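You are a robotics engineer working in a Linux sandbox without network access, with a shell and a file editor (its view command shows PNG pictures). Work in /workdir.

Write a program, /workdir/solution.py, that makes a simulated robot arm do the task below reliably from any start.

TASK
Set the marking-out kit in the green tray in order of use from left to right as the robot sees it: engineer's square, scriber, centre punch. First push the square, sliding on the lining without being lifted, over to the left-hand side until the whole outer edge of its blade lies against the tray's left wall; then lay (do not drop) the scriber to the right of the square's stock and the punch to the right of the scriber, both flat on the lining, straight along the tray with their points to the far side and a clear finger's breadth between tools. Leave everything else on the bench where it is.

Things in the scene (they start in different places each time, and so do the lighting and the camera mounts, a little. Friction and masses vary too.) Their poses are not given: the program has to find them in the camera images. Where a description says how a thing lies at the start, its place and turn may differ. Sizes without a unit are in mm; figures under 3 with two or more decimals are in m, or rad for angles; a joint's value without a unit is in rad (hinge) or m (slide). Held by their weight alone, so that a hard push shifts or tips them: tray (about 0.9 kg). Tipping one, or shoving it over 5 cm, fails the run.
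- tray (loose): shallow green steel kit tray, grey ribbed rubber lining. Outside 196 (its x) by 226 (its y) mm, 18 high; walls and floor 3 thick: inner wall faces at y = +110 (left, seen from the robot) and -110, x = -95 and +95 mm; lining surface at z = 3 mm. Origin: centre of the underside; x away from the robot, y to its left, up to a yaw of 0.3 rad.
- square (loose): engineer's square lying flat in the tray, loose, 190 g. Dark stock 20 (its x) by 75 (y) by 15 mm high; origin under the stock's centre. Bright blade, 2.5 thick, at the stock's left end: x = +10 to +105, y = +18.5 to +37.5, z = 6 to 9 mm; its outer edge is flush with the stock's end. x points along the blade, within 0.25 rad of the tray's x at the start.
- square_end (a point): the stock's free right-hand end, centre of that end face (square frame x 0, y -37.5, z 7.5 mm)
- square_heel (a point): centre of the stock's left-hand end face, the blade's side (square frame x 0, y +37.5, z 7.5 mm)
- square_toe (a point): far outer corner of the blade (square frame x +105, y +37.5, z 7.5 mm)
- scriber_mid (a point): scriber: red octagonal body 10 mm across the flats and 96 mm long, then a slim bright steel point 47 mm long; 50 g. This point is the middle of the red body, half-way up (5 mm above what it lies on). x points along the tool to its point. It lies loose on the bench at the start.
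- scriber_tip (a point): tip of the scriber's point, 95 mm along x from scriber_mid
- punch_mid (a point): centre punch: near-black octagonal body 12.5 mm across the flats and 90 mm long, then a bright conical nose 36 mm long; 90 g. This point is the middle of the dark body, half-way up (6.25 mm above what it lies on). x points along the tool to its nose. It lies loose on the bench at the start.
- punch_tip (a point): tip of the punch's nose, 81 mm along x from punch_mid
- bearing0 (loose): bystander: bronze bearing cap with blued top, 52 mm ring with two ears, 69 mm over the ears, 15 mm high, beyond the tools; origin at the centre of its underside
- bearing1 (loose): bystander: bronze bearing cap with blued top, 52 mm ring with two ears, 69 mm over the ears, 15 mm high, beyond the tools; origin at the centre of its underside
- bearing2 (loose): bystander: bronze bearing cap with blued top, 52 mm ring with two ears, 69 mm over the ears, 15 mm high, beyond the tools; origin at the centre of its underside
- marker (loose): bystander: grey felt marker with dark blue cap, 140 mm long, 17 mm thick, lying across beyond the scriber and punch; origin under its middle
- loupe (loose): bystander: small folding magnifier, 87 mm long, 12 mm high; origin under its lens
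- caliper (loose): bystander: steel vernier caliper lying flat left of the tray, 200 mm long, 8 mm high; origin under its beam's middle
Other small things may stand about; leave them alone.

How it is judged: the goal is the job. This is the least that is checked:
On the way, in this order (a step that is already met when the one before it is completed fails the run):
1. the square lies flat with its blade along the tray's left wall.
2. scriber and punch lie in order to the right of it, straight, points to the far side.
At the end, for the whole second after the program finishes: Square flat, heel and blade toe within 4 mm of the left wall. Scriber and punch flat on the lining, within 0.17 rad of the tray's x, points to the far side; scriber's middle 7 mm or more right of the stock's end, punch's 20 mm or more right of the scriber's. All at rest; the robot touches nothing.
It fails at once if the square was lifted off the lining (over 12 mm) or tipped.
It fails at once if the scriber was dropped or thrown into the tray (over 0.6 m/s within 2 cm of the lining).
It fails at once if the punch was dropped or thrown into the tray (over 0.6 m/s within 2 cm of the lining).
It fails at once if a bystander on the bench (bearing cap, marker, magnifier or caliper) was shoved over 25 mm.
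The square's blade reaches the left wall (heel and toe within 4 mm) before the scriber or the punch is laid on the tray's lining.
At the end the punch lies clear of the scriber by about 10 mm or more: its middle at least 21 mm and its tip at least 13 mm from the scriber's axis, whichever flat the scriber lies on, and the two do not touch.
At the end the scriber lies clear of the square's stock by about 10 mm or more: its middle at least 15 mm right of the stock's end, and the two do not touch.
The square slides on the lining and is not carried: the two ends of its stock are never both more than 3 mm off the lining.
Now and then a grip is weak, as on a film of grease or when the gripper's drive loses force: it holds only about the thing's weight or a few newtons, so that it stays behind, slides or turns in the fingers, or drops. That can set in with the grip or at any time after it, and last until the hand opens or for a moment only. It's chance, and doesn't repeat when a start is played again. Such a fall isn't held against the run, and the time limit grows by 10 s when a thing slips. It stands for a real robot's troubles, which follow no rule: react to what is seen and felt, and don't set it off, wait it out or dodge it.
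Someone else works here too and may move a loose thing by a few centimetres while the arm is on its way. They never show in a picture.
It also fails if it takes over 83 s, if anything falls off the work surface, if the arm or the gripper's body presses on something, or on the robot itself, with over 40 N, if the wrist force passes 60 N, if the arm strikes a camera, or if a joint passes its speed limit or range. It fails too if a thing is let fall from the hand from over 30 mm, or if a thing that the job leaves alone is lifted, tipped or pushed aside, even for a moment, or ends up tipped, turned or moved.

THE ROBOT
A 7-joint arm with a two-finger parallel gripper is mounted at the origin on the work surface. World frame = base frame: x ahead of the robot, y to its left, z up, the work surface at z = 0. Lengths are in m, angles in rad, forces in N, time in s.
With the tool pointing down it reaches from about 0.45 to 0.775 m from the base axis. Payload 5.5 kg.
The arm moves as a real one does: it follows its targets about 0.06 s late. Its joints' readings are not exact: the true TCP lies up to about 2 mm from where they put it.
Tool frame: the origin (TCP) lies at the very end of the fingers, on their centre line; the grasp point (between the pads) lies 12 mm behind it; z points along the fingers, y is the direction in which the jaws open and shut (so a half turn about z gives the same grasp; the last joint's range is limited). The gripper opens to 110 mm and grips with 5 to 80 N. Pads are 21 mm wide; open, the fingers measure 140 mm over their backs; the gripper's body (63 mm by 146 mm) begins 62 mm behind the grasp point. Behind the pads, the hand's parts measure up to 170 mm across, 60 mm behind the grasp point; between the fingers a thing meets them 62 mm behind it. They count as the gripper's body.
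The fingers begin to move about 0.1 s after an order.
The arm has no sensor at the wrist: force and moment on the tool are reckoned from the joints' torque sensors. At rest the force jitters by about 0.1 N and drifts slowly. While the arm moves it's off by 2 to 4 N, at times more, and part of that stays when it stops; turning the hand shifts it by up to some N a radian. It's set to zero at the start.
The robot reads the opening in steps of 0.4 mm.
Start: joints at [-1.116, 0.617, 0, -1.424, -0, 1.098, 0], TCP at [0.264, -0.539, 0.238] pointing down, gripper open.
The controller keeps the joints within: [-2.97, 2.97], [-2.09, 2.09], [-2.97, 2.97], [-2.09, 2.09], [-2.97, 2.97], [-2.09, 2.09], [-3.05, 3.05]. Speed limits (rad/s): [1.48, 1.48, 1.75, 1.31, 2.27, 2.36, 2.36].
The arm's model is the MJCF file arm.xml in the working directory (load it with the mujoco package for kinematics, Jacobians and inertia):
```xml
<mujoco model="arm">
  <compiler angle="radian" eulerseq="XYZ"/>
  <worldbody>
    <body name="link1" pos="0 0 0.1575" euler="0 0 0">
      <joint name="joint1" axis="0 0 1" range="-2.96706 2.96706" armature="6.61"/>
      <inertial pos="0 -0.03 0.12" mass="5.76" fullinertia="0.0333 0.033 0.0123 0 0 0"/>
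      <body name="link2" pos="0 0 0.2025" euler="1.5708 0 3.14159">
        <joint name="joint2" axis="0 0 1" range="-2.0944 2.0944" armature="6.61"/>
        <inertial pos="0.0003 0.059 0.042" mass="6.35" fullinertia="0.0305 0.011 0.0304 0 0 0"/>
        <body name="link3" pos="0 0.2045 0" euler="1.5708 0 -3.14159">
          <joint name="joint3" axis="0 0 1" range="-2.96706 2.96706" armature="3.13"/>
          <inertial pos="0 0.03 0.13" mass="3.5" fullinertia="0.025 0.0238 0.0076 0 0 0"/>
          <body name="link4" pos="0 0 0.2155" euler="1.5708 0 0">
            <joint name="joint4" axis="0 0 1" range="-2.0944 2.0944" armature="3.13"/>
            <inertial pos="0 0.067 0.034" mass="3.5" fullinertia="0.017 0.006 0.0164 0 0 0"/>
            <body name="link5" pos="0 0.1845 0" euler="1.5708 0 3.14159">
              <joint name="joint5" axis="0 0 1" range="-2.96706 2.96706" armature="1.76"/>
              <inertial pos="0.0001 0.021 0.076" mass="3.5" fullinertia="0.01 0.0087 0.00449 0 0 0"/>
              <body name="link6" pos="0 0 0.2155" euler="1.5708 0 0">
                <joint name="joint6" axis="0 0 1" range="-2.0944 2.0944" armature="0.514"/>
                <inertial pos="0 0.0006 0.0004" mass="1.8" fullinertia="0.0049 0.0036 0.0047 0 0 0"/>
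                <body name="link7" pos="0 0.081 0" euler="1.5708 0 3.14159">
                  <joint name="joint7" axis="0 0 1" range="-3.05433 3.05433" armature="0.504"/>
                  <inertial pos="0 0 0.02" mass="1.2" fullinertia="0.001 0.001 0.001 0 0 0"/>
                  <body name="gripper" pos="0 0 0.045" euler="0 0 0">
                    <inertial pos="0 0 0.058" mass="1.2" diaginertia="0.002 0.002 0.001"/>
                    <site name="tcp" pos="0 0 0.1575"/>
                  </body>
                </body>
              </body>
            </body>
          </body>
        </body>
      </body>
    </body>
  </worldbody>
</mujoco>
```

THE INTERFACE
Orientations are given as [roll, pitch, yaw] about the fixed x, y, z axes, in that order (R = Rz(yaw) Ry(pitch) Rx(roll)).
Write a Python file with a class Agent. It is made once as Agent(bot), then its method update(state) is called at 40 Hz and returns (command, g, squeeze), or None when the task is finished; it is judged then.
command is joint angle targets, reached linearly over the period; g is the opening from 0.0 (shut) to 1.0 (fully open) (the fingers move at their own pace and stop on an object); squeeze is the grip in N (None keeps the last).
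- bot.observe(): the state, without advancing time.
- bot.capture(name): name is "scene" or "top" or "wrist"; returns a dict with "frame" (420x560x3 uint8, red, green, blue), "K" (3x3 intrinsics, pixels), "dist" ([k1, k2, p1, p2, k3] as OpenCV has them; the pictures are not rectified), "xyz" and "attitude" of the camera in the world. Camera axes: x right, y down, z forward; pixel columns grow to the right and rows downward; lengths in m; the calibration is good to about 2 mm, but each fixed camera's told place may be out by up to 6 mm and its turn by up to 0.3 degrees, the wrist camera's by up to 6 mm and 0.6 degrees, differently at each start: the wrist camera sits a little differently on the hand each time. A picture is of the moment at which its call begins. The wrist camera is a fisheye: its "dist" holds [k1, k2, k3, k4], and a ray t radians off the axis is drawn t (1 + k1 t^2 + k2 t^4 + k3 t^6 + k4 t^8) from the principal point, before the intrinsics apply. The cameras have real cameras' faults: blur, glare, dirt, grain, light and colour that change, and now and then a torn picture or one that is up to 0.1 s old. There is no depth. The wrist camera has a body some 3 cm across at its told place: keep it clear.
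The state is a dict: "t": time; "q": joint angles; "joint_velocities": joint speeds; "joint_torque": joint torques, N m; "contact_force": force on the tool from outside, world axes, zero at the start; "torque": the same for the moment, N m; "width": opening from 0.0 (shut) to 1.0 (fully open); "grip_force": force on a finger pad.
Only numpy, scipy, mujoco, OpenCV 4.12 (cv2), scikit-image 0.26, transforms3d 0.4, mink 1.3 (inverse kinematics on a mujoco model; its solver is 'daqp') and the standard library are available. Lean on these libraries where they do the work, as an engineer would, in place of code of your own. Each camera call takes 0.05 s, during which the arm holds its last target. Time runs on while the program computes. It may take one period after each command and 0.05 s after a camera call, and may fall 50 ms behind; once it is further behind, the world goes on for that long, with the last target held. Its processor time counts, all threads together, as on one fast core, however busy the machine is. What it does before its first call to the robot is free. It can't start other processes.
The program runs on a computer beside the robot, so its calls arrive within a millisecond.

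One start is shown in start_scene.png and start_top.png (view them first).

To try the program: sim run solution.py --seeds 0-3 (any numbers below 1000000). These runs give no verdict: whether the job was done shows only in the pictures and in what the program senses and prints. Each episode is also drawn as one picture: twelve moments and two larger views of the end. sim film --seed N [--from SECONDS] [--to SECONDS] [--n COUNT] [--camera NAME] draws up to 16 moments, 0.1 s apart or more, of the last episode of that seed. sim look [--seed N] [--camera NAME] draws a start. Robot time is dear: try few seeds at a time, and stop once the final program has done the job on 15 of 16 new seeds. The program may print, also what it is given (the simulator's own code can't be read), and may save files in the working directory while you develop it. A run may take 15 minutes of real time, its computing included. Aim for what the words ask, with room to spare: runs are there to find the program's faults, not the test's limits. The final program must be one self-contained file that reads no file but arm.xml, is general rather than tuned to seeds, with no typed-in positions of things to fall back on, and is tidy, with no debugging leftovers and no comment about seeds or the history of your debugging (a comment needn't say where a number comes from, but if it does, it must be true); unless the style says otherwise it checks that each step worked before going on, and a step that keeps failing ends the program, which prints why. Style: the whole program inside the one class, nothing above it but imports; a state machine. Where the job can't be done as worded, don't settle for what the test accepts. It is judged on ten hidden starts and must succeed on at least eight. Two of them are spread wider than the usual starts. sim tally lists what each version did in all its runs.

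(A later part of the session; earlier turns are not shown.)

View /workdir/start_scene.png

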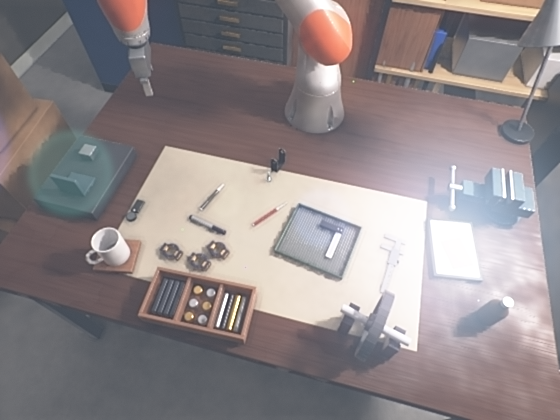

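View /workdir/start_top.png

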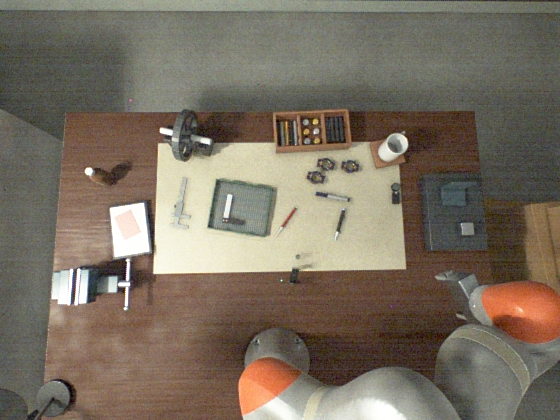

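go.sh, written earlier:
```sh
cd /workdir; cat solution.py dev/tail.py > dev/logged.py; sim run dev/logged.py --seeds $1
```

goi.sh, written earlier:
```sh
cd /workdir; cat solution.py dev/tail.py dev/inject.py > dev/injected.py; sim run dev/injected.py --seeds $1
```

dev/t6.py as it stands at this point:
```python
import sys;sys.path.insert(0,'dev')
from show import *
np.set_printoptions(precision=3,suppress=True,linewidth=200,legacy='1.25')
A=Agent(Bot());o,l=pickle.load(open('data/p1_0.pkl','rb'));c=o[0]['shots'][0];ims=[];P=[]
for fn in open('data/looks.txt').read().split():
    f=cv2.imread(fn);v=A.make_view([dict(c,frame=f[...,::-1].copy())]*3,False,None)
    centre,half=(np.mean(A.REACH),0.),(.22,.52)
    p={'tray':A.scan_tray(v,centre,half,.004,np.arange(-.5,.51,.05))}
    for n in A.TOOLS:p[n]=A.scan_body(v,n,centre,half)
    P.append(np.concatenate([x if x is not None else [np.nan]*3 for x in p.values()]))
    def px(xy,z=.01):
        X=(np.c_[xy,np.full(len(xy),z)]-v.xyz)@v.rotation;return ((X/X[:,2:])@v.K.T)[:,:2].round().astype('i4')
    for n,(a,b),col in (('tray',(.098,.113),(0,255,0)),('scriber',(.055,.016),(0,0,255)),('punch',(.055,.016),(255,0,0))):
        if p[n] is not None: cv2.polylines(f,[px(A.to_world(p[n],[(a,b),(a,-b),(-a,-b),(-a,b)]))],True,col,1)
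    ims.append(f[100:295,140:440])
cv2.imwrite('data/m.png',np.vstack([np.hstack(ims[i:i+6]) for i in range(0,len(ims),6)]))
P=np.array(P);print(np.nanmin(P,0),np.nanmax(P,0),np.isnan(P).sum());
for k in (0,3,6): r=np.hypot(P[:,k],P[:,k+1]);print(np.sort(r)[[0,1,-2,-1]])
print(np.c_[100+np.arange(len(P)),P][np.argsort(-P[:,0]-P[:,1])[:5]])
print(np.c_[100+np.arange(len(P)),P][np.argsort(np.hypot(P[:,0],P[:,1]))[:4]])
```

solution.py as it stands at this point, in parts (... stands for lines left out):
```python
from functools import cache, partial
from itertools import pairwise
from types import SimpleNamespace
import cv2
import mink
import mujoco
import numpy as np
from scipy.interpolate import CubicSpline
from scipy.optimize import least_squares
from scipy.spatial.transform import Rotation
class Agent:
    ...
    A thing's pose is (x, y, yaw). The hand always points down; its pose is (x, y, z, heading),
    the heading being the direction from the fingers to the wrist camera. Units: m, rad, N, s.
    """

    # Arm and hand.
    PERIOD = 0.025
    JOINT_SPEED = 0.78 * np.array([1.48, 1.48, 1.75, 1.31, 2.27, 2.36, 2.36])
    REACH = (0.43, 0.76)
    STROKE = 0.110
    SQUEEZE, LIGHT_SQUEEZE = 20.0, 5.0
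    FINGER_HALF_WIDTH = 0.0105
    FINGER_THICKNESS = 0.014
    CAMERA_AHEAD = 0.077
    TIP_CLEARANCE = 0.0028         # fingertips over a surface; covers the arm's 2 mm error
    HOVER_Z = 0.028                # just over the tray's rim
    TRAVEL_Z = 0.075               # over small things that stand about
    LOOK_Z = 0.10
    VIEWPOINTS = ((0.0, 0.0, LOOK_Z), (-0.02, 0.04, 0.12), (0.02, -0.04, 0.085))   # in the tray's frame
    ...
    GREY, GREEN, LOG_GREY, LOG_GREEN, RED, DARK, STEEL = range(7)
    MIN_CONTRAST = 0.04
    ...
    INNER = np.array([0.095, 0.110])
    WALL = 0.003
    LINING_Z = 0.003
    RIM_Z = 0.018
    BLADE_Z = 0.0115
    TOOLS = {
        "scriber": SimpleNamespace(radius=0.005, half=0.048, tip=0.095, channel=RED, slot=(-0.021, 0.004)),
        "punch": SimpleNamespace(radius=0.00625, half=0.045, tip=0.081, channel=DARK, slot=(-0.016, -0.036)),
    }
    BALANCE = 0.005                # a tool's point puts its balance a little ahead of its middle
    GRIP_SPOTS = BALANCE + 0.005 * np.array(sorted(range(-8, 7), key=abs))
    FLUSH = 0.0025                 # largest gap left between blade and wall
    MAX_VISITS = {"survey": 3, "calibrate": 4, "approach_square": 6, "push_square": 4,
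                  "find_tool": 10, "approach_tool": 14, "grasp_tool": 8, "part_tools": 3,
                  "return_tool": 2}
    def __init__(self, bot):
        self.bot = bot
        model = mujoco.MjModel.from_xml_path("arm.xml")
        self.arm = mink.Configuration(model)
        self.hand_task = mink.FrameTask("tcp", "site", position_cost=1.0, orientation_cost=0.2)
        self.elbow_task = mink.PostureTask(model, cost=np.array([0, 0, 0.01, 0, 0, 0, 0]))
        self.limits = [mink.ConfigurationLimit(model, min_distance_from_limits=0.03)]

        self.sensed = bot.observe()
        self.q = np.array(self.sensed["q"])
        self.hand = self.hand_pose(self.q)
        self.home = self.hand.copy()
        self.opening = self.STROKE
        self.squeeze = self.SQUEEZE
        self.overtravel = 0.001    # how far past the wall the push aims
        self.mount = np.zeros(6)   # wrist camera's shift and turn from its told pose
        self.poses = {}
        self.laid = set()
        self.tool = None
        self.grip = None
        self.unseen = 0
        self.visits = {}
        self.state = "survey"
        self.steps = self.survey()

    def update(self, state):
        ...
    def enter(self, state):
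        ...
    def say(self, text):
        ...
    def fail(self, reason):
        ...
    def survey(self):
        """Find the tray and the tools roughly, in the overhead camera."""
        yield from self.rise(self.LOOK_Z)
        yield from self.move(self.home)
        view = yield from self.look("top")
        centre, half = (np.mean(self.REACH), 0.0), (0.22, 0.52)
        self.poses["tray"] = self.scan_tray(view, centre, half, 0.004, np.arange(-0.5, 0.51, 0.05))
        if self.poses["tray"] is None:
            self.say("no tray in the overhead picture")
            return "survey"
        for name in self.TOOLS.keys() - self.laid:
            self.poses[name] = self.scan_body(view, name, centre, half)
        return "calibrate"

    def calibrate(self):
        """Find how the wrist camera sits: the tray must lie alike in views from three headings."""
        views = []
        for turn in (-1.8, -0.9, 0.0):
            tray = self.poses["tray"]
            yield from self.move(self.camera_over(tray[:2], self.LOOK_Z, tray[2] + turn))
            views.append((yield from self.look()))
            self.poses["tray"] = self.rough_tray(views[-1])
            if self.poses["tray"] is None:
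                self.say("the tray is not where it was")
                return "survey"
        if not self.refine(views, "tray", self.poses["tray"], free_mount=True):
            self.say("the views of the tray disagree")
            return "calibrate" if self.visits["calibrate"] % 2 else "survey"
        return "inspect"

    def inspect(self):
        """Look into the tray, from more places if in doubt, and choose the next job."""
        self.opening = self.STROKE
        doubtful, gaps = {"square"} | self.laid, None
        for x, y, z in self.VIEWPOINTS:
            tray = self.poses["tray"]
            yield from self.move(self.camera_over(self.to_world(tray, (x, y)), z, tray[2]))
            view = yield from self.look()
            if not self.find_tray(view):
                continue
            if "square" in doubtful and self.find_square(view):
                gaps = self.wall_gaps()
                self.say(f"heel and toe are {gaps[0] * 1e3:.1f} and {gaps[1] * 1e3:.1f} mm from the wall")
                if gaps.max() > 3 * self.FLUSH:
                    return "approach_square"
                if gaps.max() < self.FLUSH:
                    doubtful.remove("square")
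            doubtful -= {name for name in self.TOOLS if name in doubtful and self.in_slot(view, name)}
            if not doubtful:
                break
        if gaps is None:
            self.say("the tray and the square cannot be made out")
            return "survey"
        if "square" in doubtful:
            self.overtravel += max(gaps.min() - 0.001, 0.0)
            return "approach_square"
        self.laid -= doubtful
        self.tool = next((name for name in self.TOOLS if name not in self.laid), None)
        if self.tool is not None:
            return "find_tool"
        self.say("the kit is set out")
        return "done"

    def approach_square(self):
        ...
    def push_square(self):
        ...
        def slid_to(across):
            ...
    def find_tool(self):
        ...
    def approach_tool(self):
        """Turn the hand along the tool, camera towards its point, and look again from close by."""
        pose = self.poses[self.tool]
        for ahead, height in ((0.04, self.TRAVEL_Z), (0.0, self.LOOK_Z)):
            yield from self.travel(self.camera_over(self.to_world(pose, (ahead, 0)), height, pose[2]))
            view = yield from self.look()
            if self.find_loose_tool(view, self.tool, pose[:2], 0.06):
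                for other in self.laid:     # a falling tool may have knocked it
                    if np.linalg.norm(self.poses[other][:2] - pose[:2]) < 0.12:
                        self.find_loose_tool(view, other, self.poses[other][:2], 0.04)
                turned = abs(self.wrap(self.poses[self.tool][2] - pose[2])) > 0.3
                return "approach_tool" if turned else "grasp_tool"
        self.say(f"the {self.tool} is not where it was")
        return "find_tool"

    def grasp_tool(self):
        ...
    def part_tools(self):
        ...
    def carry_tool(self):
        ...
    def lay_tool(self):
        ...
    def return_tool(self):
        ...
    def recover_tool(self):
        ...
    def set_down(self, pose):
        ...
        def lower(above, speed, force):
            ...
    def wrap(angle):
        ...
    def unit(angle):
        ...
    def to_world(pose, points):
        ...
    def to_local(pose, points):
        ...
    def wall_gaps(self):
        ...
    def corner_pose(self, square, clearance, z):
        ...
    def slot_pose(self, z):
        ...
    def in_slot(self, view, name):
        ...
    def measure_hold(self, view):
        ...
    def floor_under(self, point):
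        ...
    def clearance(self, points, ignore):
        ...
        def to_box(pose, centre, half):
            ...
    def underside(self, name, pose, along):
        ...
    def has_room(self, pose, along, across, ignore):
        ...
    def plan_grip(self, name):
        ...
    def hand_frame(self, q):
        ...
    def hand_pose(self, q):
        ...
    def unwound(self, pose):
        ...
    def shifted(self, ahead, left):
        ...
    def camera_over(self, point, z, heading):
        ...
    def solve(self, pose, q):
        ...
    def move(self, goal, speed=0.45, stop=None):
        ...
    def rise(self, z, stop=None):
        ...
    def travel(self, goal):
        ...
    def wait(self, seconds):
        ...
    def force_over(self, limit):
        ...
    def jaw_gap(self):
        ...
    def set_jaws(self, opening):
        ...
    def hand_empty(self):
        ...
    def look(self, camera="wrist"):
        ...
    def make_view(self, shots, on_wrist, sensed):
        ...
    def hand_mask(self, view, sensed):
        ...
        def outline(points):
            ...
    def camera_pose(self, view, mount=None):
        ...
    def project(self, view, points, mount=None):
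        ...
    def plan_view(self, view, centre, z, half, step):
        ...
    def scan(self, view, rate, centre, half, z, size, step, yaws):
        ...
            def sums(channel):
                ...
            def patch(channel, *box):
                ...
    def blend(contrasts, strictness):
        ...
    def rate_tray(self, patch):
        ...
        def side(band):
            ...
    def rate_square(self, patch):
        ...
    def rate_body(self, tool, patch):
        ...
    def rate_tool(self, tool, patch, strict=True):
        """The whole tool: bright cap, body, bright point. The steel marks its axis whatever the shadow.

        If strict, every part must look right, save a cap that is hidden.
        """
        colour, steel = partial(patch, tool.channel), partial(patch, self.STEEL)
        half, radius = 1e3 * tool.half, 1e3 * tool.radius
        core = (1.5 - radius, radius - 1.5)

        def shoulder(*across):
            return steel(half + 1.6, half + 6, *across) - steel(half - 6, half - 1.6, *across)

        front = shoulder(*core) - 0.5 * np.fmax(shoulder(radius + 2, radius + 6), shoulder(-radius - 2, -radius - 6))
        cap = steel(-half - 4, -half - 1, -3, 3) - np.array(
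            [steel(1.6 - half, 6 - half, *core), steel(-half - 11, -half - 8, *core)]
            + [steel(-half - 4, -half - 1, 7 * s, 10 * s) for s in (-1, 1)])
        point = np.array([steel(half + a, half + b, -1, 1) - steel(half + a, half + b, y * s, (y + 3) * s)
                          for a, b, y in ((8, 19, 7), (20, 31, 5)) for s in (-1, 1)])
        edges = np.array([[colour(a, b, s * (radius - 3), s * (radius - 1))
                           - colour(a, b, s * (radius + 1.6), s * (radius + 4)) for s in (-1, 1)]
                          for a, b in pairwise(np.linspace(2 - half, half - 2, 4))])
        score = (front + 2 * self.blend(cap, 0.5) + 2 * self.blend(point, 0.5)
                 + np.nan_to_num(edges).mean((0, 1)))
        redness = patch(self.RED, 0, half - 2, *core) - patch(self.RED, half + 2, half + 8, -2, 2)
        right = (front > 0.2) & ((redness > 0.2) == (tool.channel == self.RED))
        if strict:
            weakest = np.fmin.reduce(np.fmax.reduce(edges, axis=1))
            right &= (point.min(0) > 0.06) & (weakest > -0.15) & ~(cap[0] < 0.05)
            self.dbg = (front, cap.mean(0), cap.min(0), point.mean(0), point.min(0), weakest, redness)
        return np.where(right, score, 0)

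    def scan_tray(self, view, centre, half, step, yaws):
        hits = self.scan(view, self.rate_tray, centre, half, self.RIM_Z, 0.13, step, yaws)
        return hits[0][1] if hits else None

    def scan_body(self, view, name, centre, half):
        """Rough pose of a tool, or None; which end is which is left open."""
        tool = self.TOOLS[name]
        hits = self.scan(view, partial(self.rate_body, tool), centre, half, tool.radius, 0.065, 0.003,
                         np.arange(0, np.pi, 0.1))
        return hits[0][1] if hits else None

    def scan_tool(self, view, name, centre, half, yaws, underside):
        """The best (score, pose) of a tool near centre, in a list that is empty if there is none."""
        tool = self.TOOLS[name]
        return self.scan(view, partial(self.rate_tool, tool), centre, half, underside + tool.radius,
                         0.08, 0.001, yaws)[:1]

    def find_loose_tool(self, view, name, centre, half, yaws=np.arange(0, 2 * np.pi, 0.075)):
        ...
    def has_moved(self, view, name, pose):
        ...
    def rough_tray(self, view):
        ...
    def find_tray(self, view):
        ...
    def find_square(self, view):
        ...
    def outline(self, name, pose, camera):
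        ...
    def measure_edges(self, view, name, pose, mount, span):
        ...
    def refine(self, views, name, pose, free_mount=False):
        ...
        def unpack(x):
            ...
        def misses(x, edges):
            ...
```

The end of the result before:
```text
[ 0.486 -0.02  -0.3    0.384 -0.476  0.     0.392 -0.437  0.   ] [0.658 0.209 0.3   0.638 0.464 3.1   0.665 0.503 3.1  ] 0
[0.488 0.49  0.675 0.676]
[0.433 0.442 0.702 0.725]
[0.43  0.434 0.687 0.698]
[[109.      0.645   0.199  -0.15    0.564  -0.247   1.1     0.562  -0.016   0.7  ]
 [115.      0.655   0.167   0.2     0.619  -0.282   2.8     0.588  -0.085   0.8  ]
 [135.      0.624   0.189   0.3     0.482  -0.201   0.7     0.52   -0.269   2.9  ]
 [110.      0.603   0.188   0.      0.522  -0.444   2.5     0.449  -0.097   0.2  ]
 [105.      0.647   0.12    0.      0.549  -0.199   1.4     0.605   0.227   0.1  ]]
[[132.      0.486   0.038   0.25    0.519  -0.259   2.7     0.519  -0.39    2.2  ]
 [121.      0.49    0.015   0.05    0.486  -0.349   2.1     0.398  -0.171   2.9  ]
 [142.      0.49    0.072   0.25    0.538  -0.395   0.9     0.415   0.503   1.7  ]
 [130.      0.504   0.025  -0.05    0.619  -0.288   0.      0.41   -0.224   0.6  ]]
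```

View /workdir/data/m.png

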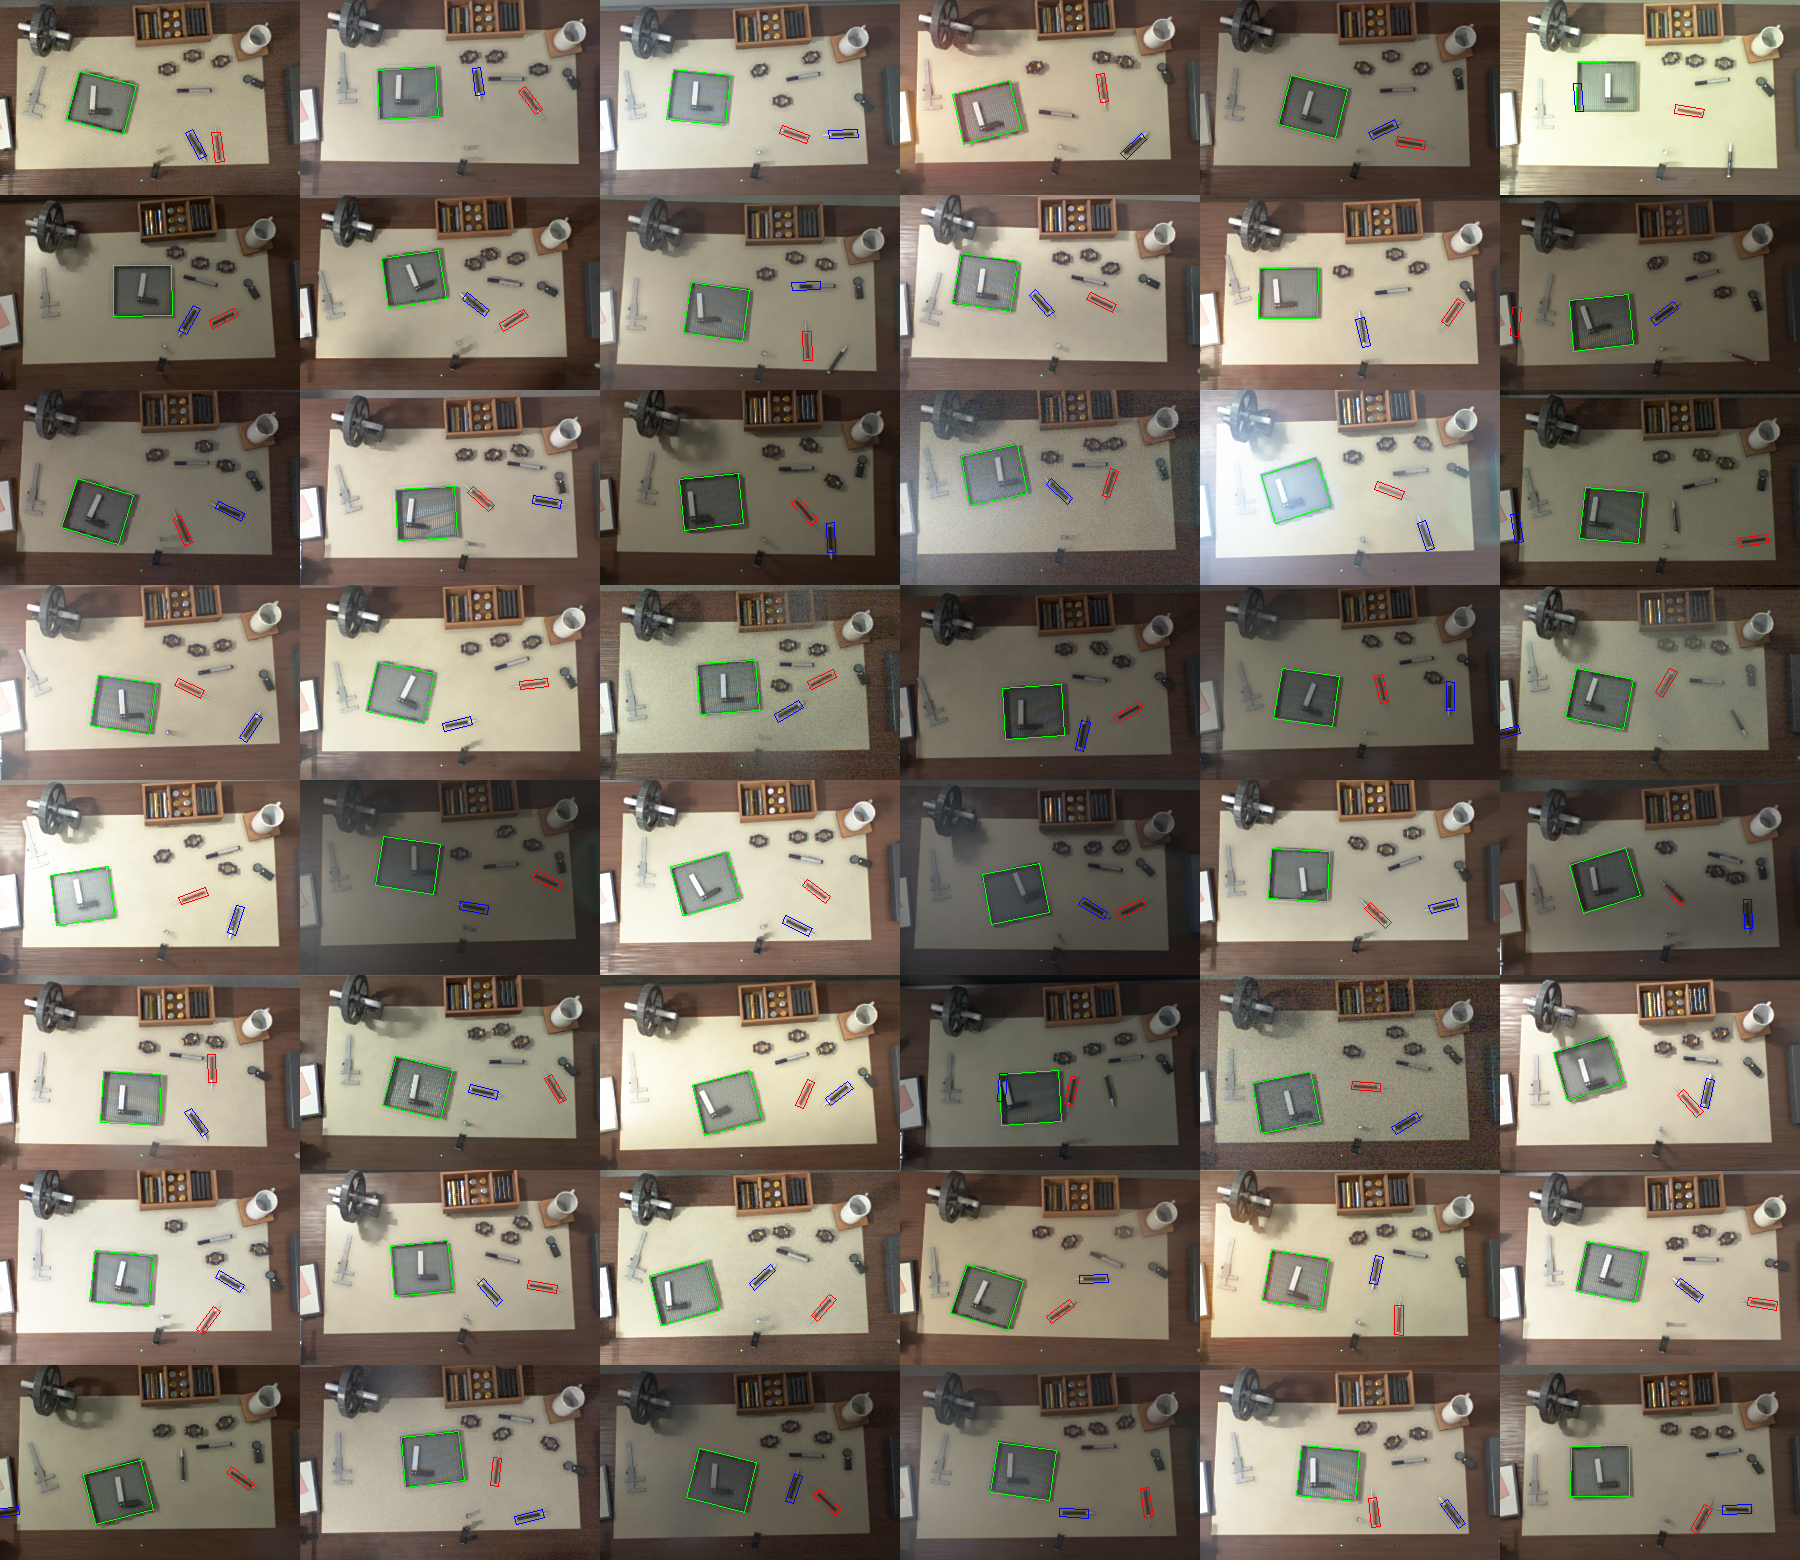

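```bash
cd /workdir; python - <<'E'
s=open('solution.py').read()
def rep(a,b):
    global s
    assert a in s,a
    s=s.replace(a,b)
a=s.index("    def scan_body");b=s.index("    def scan_tool")
s=s[:a]+'''    def guess_tool(self, view, name):
        """Rough pose of a tool on the bench right of the tray, or None; its two ends are not told apart."""
        tool, tray = self.TOOLS[name], self.poses["tray"]
        right, left = -self.BENCH_HALF[1], tray[1] - self.INNER[1]
        centre, half = (self.BENCH_CENTRE[0], (left + right) / 2), (self.BENCH_HALF[0], abs(left - right) / 2)
        hits = self.scan(view, partial(self.rate_body, tool), centre, half, tool.radius, 0.065, 0.003,
                         np.arange(0, np.pi, 0.1))
        return next((pose for _, pose in hits if np.linalg.norm(pose[:2]) < self.REACH[1]
                     and self.to_local(tray, pose[:2])[1] < -self.INNER[1] - 0.012), None)

'''+s[b:]
rep("self.scan_body(view, name, centre, half)","self.guess_tool(view, name)")
rep('''        centre, half = (np.mean(self.REACH), 0.0), (0.22, 0.52)
        self.poses["tray"] = self.scan_tray(view, centre, half, 0.004, np.arange(-0.5, 0.51, 0.05))
''','''        self.poses["tray"] = self.scan_tray(view, self.BENCH_CENTRE, self.BENCH_HALF, 0.004,
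                                            np.arange(-0.5, 0.51, 0.05))
''')
rep("    REACH = (0.43, 0.76)\n","    REACH = (0.43, 0.775)\n    BENCH_CENTRE, BENCH_HALF = (0.56, 0.0), (0.22, 0.52)    # the area that is searched\n")
rep("(-1.8, -0.9, 0.0)","(1.6, 0.8, 0.0)")
rep('''        self.opening = self.STROKE
        last = self.poses[self.tool]
        places = [] if last is None else [(last[:2], self.TRAVEL_Z, 0.08, 0.0), (last[:2], 0.13, 0.18, 0.6)]
        places += [(np.mean(self.REACH) * self.unit(azimuth), 0.16, 0.2, 0.0) for azimuth in (-0.5, 0.0, 0.5)]
''','''        self.opening = self.STROKE
        last = self.poses[self.tool]
        places = [] if last is None else [(last[:2], 0.115, 0.08, 0.0), (last[:2], 0.15, 0.16, 0.6)]
        places += [(self.BENCH_CENTRE[0] * self.unit(azimuth), 0.16, 0.18, 0.0) for azimuth in (-0.6, -0.1, 0.4)]
''')
rep('''        pose = self.poses[self.tool]
        for ahead''','''        pose = self.poses[self.tool]
        self.opening = 0.06
        for ahead''')
rep('''        redness = patch(self.RED, 0, half - 2, *core) - patch(self.RED, half + 2, half + 8, -2, 2)
''','''        redness = (np.fmin(patch(self.RED, 0, half - 2, *core), patch(self.RED, 2 - half, 0, *core))
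                   - np.fmax(patch(self.RED, half + 2, half + 8, -2, 2), patch(self.RED, half + 14, half + 26, -1, 1)))
''')
rep("(redness > 0.2)","(redness > 0.15)")
open('solution.py','w').write(s)
E
sed -i 's/for n in A.TOOLS:p\[n\]=A.scan_body(v,n,centre,half)/A.poses=p;p.update({n:A.guess_tool(v,n) for n in A.TOOLS})/' dev/t6.py; python dev/t6.py | head -1; cp data/m.png data/m1.png;  python dev/t3.py > data/t3.txt; grep -c . data/t3.txt; grep NONE data/t3.txt; sed 's/\]//' data/t3.txt | grep -v NONE| awk '{print $4,$NF}' | sort -k1,1 -k2,2g | awk '{a[$1]=a[$1]" "$2} END{for(k in a){n=split(a[k],x," ");print k,x[1],x[2],x[3],x[n-1],x[n]}}'
```

View /workdir/data/m1.png

```bash
cd /workdir; bash dev/goi.sh 15-18 | grep -v "heel\|hold\|mount"; bash dev/go.sh 108,109,111 | grep -v "hold"
```

```text
[ 0.488 -0.02  -0.3    0.348 -0.48   0.     0.341 -0.436  0.   ] [ 0.658  0.212  0.3    0.639 -0.091  3.1    0.667 -0.017  3.1  ] 0
128
9272 14 approach_tool scriber NONE
punch ] ] ] 0.085] 0.102]
scriber ] ] ] 0.762] 0.855]
```

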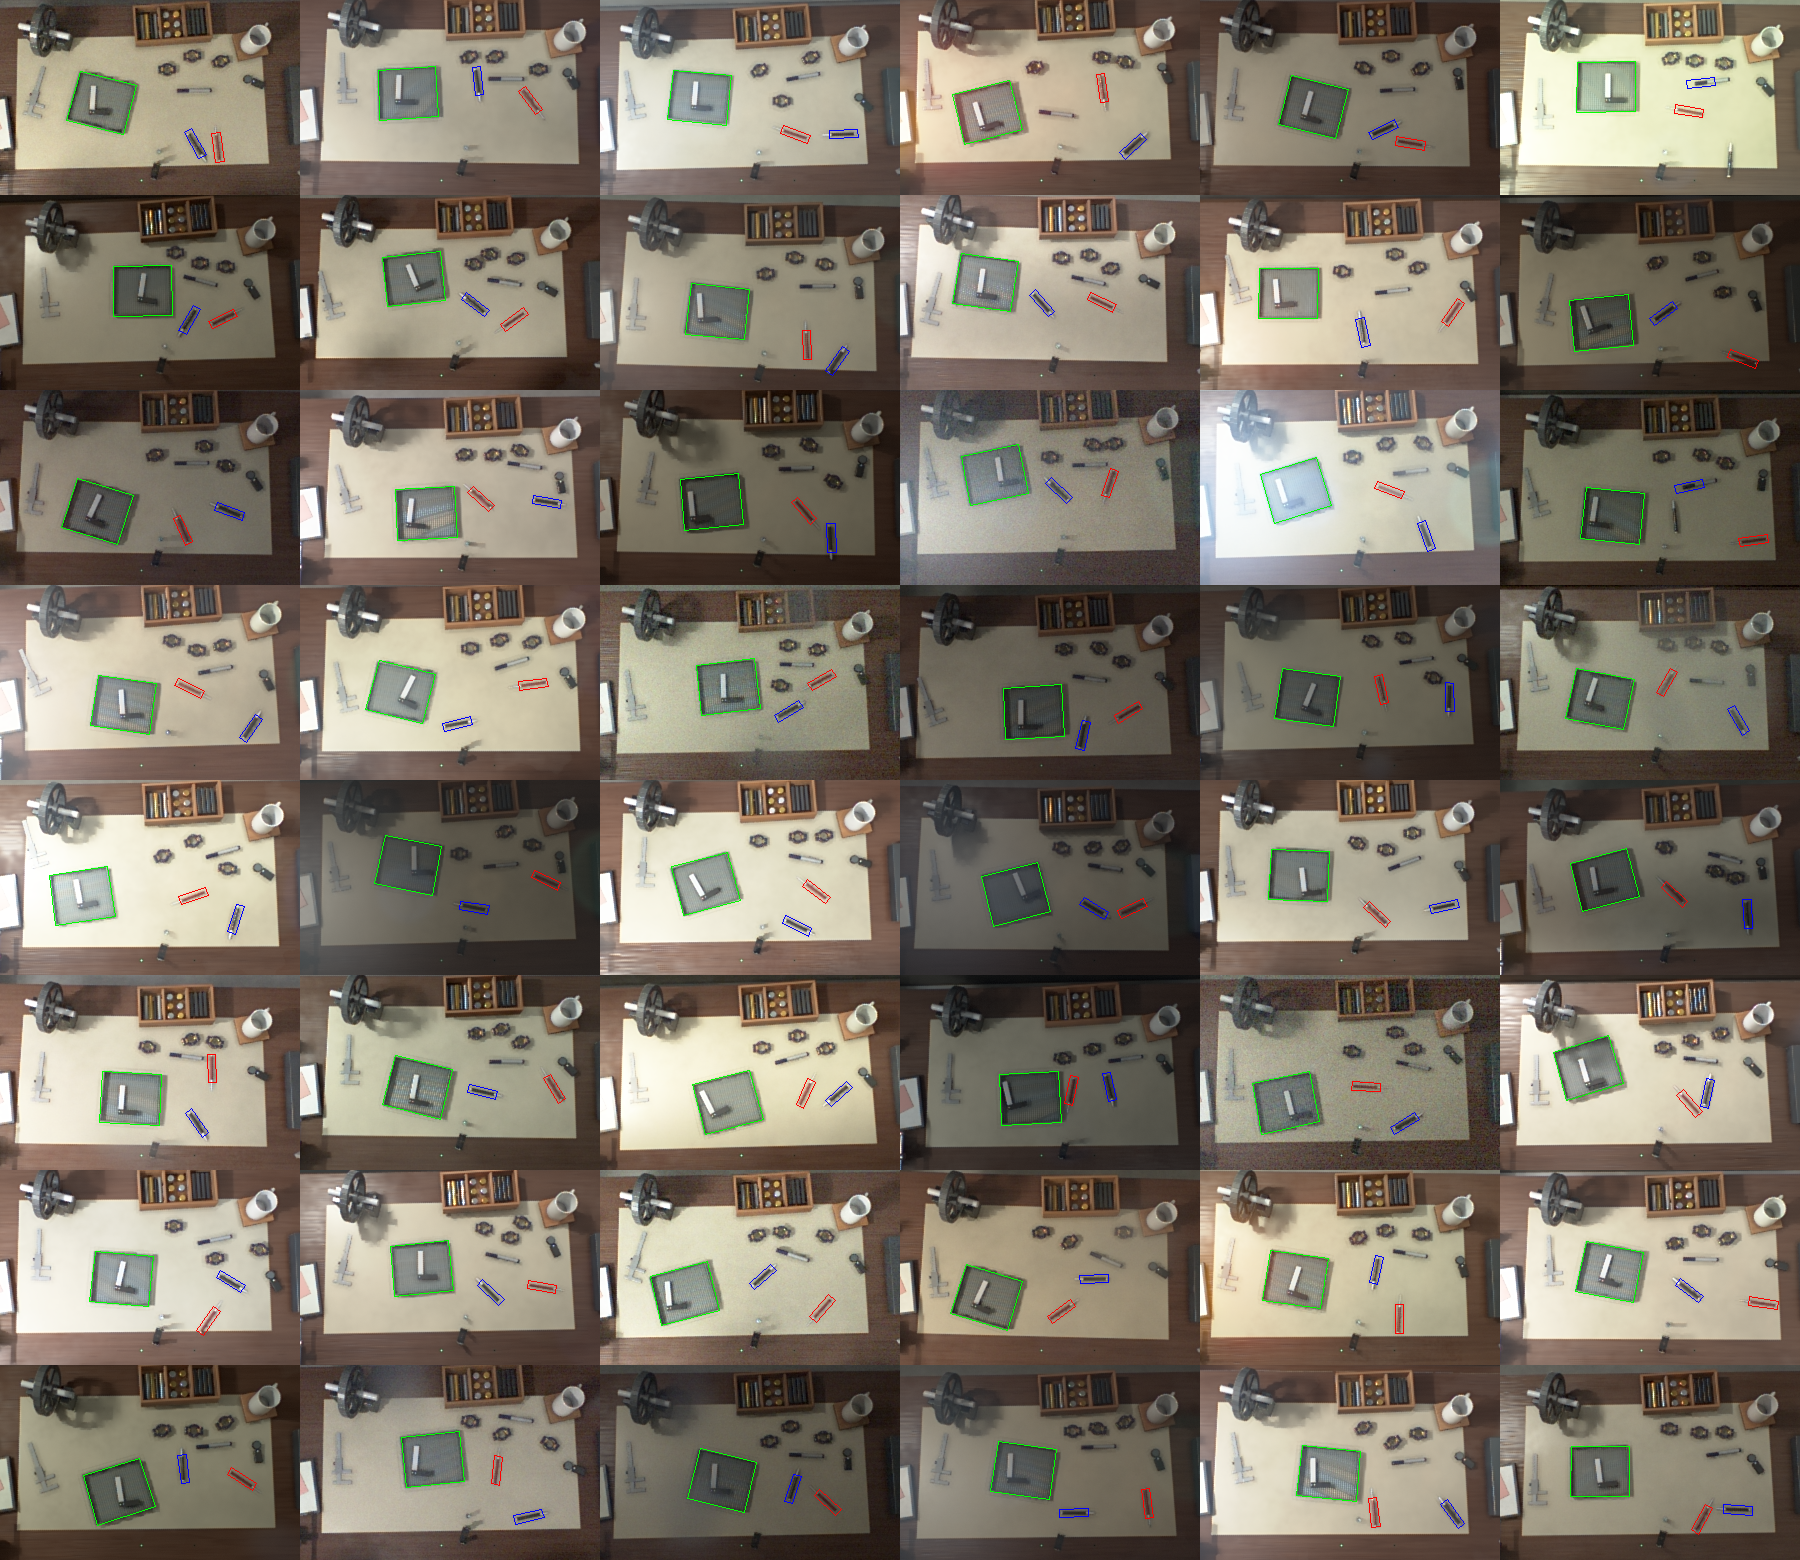

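```text
seed 15: ran (60.54 s, 2.92 s of it while the program computed)
  peaks (forces smoothed over 0.04 s; joint_speed as a share of its limit): {'wrist_N': 9.23, 'joint_speed': 0.78}
  printed:
    TAG 8607
       INJECT scriber -0.07 22.1417
     22.8 s  the scriber slipped out of the fingers
     35.8 s  the scriber is off its place by 1.0, -0.0 mm, 0.000 rad
       INJECT punch -0.13 45.4917
     46.1 s  the punch slipped out of the fingers
     59.0 s  the scriber is off its place by 1.0, 0.0 mm, 0.000 rad
     59.0 s  the punch is off its place by 1.0, -0.0 mm, 0.000 rad
     59.0 s  the kit is set out
     calibrate@0.2 inspect@5.7 approach_square@6.5 push_square@8.4 inspect@12.0 find_tool@13.2 approach_tool@15.3 grasp_tool@16.8 carry_tool@19.9 recover_tool@22.8 find_tool@22.8 approach_tool@24.1 grasp_tool@25.6 carry_tool@28.9 lay_tool@30.8 inspect@34.5 find_tool@35.8 approach_tool@38.2 grasp_tool@39.8 carry_tool@43.1 recover_tool@46.1 find_tool@46.1 approach_tool@47.4 grasp_tool@49.1 carry_tool@52.5 lay_tool@54.1 inspect@57.7 done@59.0
seed 16: stopped at 83.00 s: out of time (83.0 s, 3.63 s of it while the program computed)
  peaks (forces smoothed over 0.04 s; joint_speed as a share of its limit): {'wrist_N': 13.78, 'joint_speed': 0.78}; upsets: ['scriber was moved 20 mm at 1.4 s']
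  printed:
    TAG 9373
       INJECT scriber -0.13 23.2833
     23.9 s  the scriber slipped out of the fingers
     36.7 s  the scriber is off its place by 2.0, 1.0 mm, -0.015 rad
       INJECT punch -0.07 46.7083
     47.4 s  the punch slipped out of the fingers
     50.4 s  the tools lie too close together; parting them
     68.9 s  the scriber is off its place by 1.0, 10.0 mm, 0.015 rad
     68.9 s  the punch is off its place by 1.0, 1.0 mm, 0.000 rad
     70.3 s  the scriber is off its place by 1.0, 9.0 mm, 0.030 rad
     71.6 s  the scriber is off its place by 1.1, 10.0 mm, 0.030 rad
seed 17: stopped at 83.00 s: out of time (83.0 s, 5.17 s of it while the program computed)
  peaks (forces smoothed over 0.04 s; joint_speed as a share of its limit): {'wrist_N': 22.4, 'joint_speed': 0.78}
  printed:
    TAG 4541
       INJECT scriber -0.13 21.575
     22.2 s  the scriber slipped out of the fingers
     34.7 s  the scriber is off its place by 0.0, -0.0 mm, 0.000 rad
       INJECT punch -0.07 44.2417
     45.0 s  the punch slipped out of the fingers
     50.8 s  the grip on the punch failed
     54.6 s  the tools lie too close together; parting them
     73.3 s  the scriber is off its place by -0.0, 21.0 mm, 0.065 rad
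     73.3 s  the punch is off its place by -0.0, -0.0 mm, 0.000 rad
     74.7 s  the scriber is off its place by -0.0, 21.0 mm, 0.065 rad
     76.1 s  the scriber is off its place by -0.1, 22.0 mm, 0.065 rad
seed 18: ran (68.23 s, 3.93 s of it while the program computed)
  peaks (forces smoothed over 0.04 s; joint_speed as a share of its limit): {'wrist_N': 8.45, 'joint_speed': 0.78}; upsets: ['scriber was moved 35 mm at 1.2 s']
  printed:
    TAG 9272
       INJECT scriber -0.16 21.0
     21.6 s  the scriber slipped out of the fingers
     35.8 s  the scriber is off its place by -0.0, -0.0 mm, 0.000 rad
       INJECT punch -0.1 44.6667
     45.5 s  the punch slipped out of the fingers
     48.5 s  the tools lie too close together; parting them
     66.7 s  the scriber is off its place by -0.1, 2.0 mm, 0.050 rad
     66.7 s  the punch is off its place by -0.0, 1.0 mm, 0.000 rad
     66.7 s  the kit is set out
     calibrate@0.2 inspect@5.2 approach_square@5.9 push_square@7.8 inspect@11.8 find_tool@13.0 approach_tool@14.6 grasp_tool@16.3 carry_tool@19.4 recover_tool@21.6 find_tool@21.6 approach_tool@24.2 grasp_tool@25.9 carry_tool@29.1 lay_tool@31.1 inspect@34.6 find_tool@35.8 approach_tool@38.0 grasp_tool@39.5 carry_tool@42.8 recover_tool@45.5 find_tool@45.5 approach_tool@46.8 grasp_tool@48.5 part_tools@48.5 find_tool@54.3 approach_tool@55.5 grasp_tool@57.1 carry_tool@60.4 lay_tool@61.9 inspect@65.4 done@66.7
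seed 15 drawn, picture: /workdir/pics/film_33_15.png
seed 16 drawn, picture: /workdir/pics/film_33_16.png
seed 17 drawn, picture: /workdir/pics/film_33_17.png
seed 18 drawn, picture: /workdir/pics/film_33_18.png
4 run
seed 108: ran (43.42 s, 1.67 s of it while the program computed)
  peaks (forces smoothed over 0.04 s; joint_speed as a share of its limit): {'wrist_N': 11.84, 'joint_speed': 0.78}; upsets: ['scriber was moved 27 mm at 1.0 s']
  printed:
    TAG 7215
       mount [ 2.  -3.4 -4.8 -0.7  1.3  0.4]
      5.9 s  heel and toe are 45.8 and 25.3 mm from the wall
     12.6 s  heel and toe are 0.5 and 0.7 mm from the wall
     26.7 s  heel and toe are 0.4 and 0.8 mm from the wall
     26.7 s  the scriber is off its place by 0.0, 0.0 mm, 0.000 rad
     41.9 s  heel and toe are 0.5 and 0.5 mm from the wall
     41.9 s  the scriber is off its place by 0.0, -0.0 mm, 0.000 rad
     41.9 s  the punch is off its place by 1.0, 0.0 mm, 0.000 rad
     41.9 s  the kit is set out
     calibrate@0.2 inspect@5.1 approach_square@5.9 push_square@7.7 inspect@11.3 find_tool@12.6 approach_tool@14.3 grasp_tool@15.9 carry_tool@19.2 lay_tool@21.9 inspect@25.4 find_tool@26.7 approach_tool@28.6 grasp_tool@30.7 carry_tool@34.0 lay_tool@36.9 inspect@40.6 done@41.9
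seed 109: ran (45.7 s, 1.27 s of it while the program computed)
  peaks (forces smoothed over 0.04 s; joint_speed as a share of its limit): {'wrist_N': 8.61, 'joint_speed': 0.78}
  printed:
    TAG 7894
       mount [-3.4  0.3  0.7 -4.5 -4.6  1.4]
      6.0 s  heel and toe are 85.4 and 84.8 mm from the wall
     13.3 s  heel and toe are 0.8 and 0.3 mm from the wall
     29.3 s  heel and toe are 0.8 and 0.2 mm from the wall
     29.3 s  the scriber is off its place by 1.0, 0.0 mm, 0.000 rad
     44.3 s  heel and toe are 0.8 and 0.2 mm from the wall
     44.3 s  the scriber is off its place by 1.0, 0.0 mm, 0.000 rad
     44.3 s  the punch is off its place by 0.0, 0.0 mm, 0.000 rad
     44.3 s  the kit is set out
     calibrate@0.2 inspect@5.3 approach_square@6.0 push_square@7.9 inspect@12.1 find_tool@13.3 approach_tool@15.3 grasp_tool@18.1 carry_tool@21.4 lay_tool@24.4 inspect@28.1 find_tool@29.3 approach_tool@30.9 grasp_tool@33.7 carry_tool@37.0 lay_tool@39.5 inspect@43.0 done@44.3
seed 111: ran (44.84 s, 1.57 s of it while the program computed)
  peaks (forces smoothed over 0.04 s; joint_speed as a share of its limit): {'wrist_N': 12.82, 'joint_speed': 0.78}
  printed:
    TAG 9276
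       mount [ 1.5 -2.1  0.2 -2.1  1.   1.5]
      6.0 s  heel and toe are 60.4 and 35.8 mm from the wall
     13.0 s  heel and toe are 1.2 and 0.8 mm from the wall
     28.8 s  heel and toe are 1.2 and 0.9 mm from the wall
     28.8 s  the scriber is off its place by 1.0, 0.0 mm, 0.000 rad
     43.4 s  heel and toe are 1.2 and 0.8 mm from the wall
     43.4 s  the scriber is off its place by 0.0, -1.0 mm, 0.015 rad
     43.4 s  the punch is off its place by 1.0, 0.0 mm, -0.000 rad
     43.4 s  the kit is set out
     calibrate@0.2 inspect@5.3 approach_square@6.0 push_square@7.9 inspect@11.7 find_tool@13.0 approach_tool@15.4 grasp_tool@17.1 carry_tool@20.4 lay_tool@23.8 inspect@27.5 find_tool@28.8 approach_tool@30.6 grasp_tool@33.0 carry_tool@36.2 lay_tool@38.4 inspect@42.1 done@43.4
seed 108 drawn, picture: /workdir/pics/film_36_108.png
seed 109 drawn, picture: /workdir/pics/film_36_109.png
seed 111 drawn, picture: /workdir/pics/film_36_111.png
3 run
```

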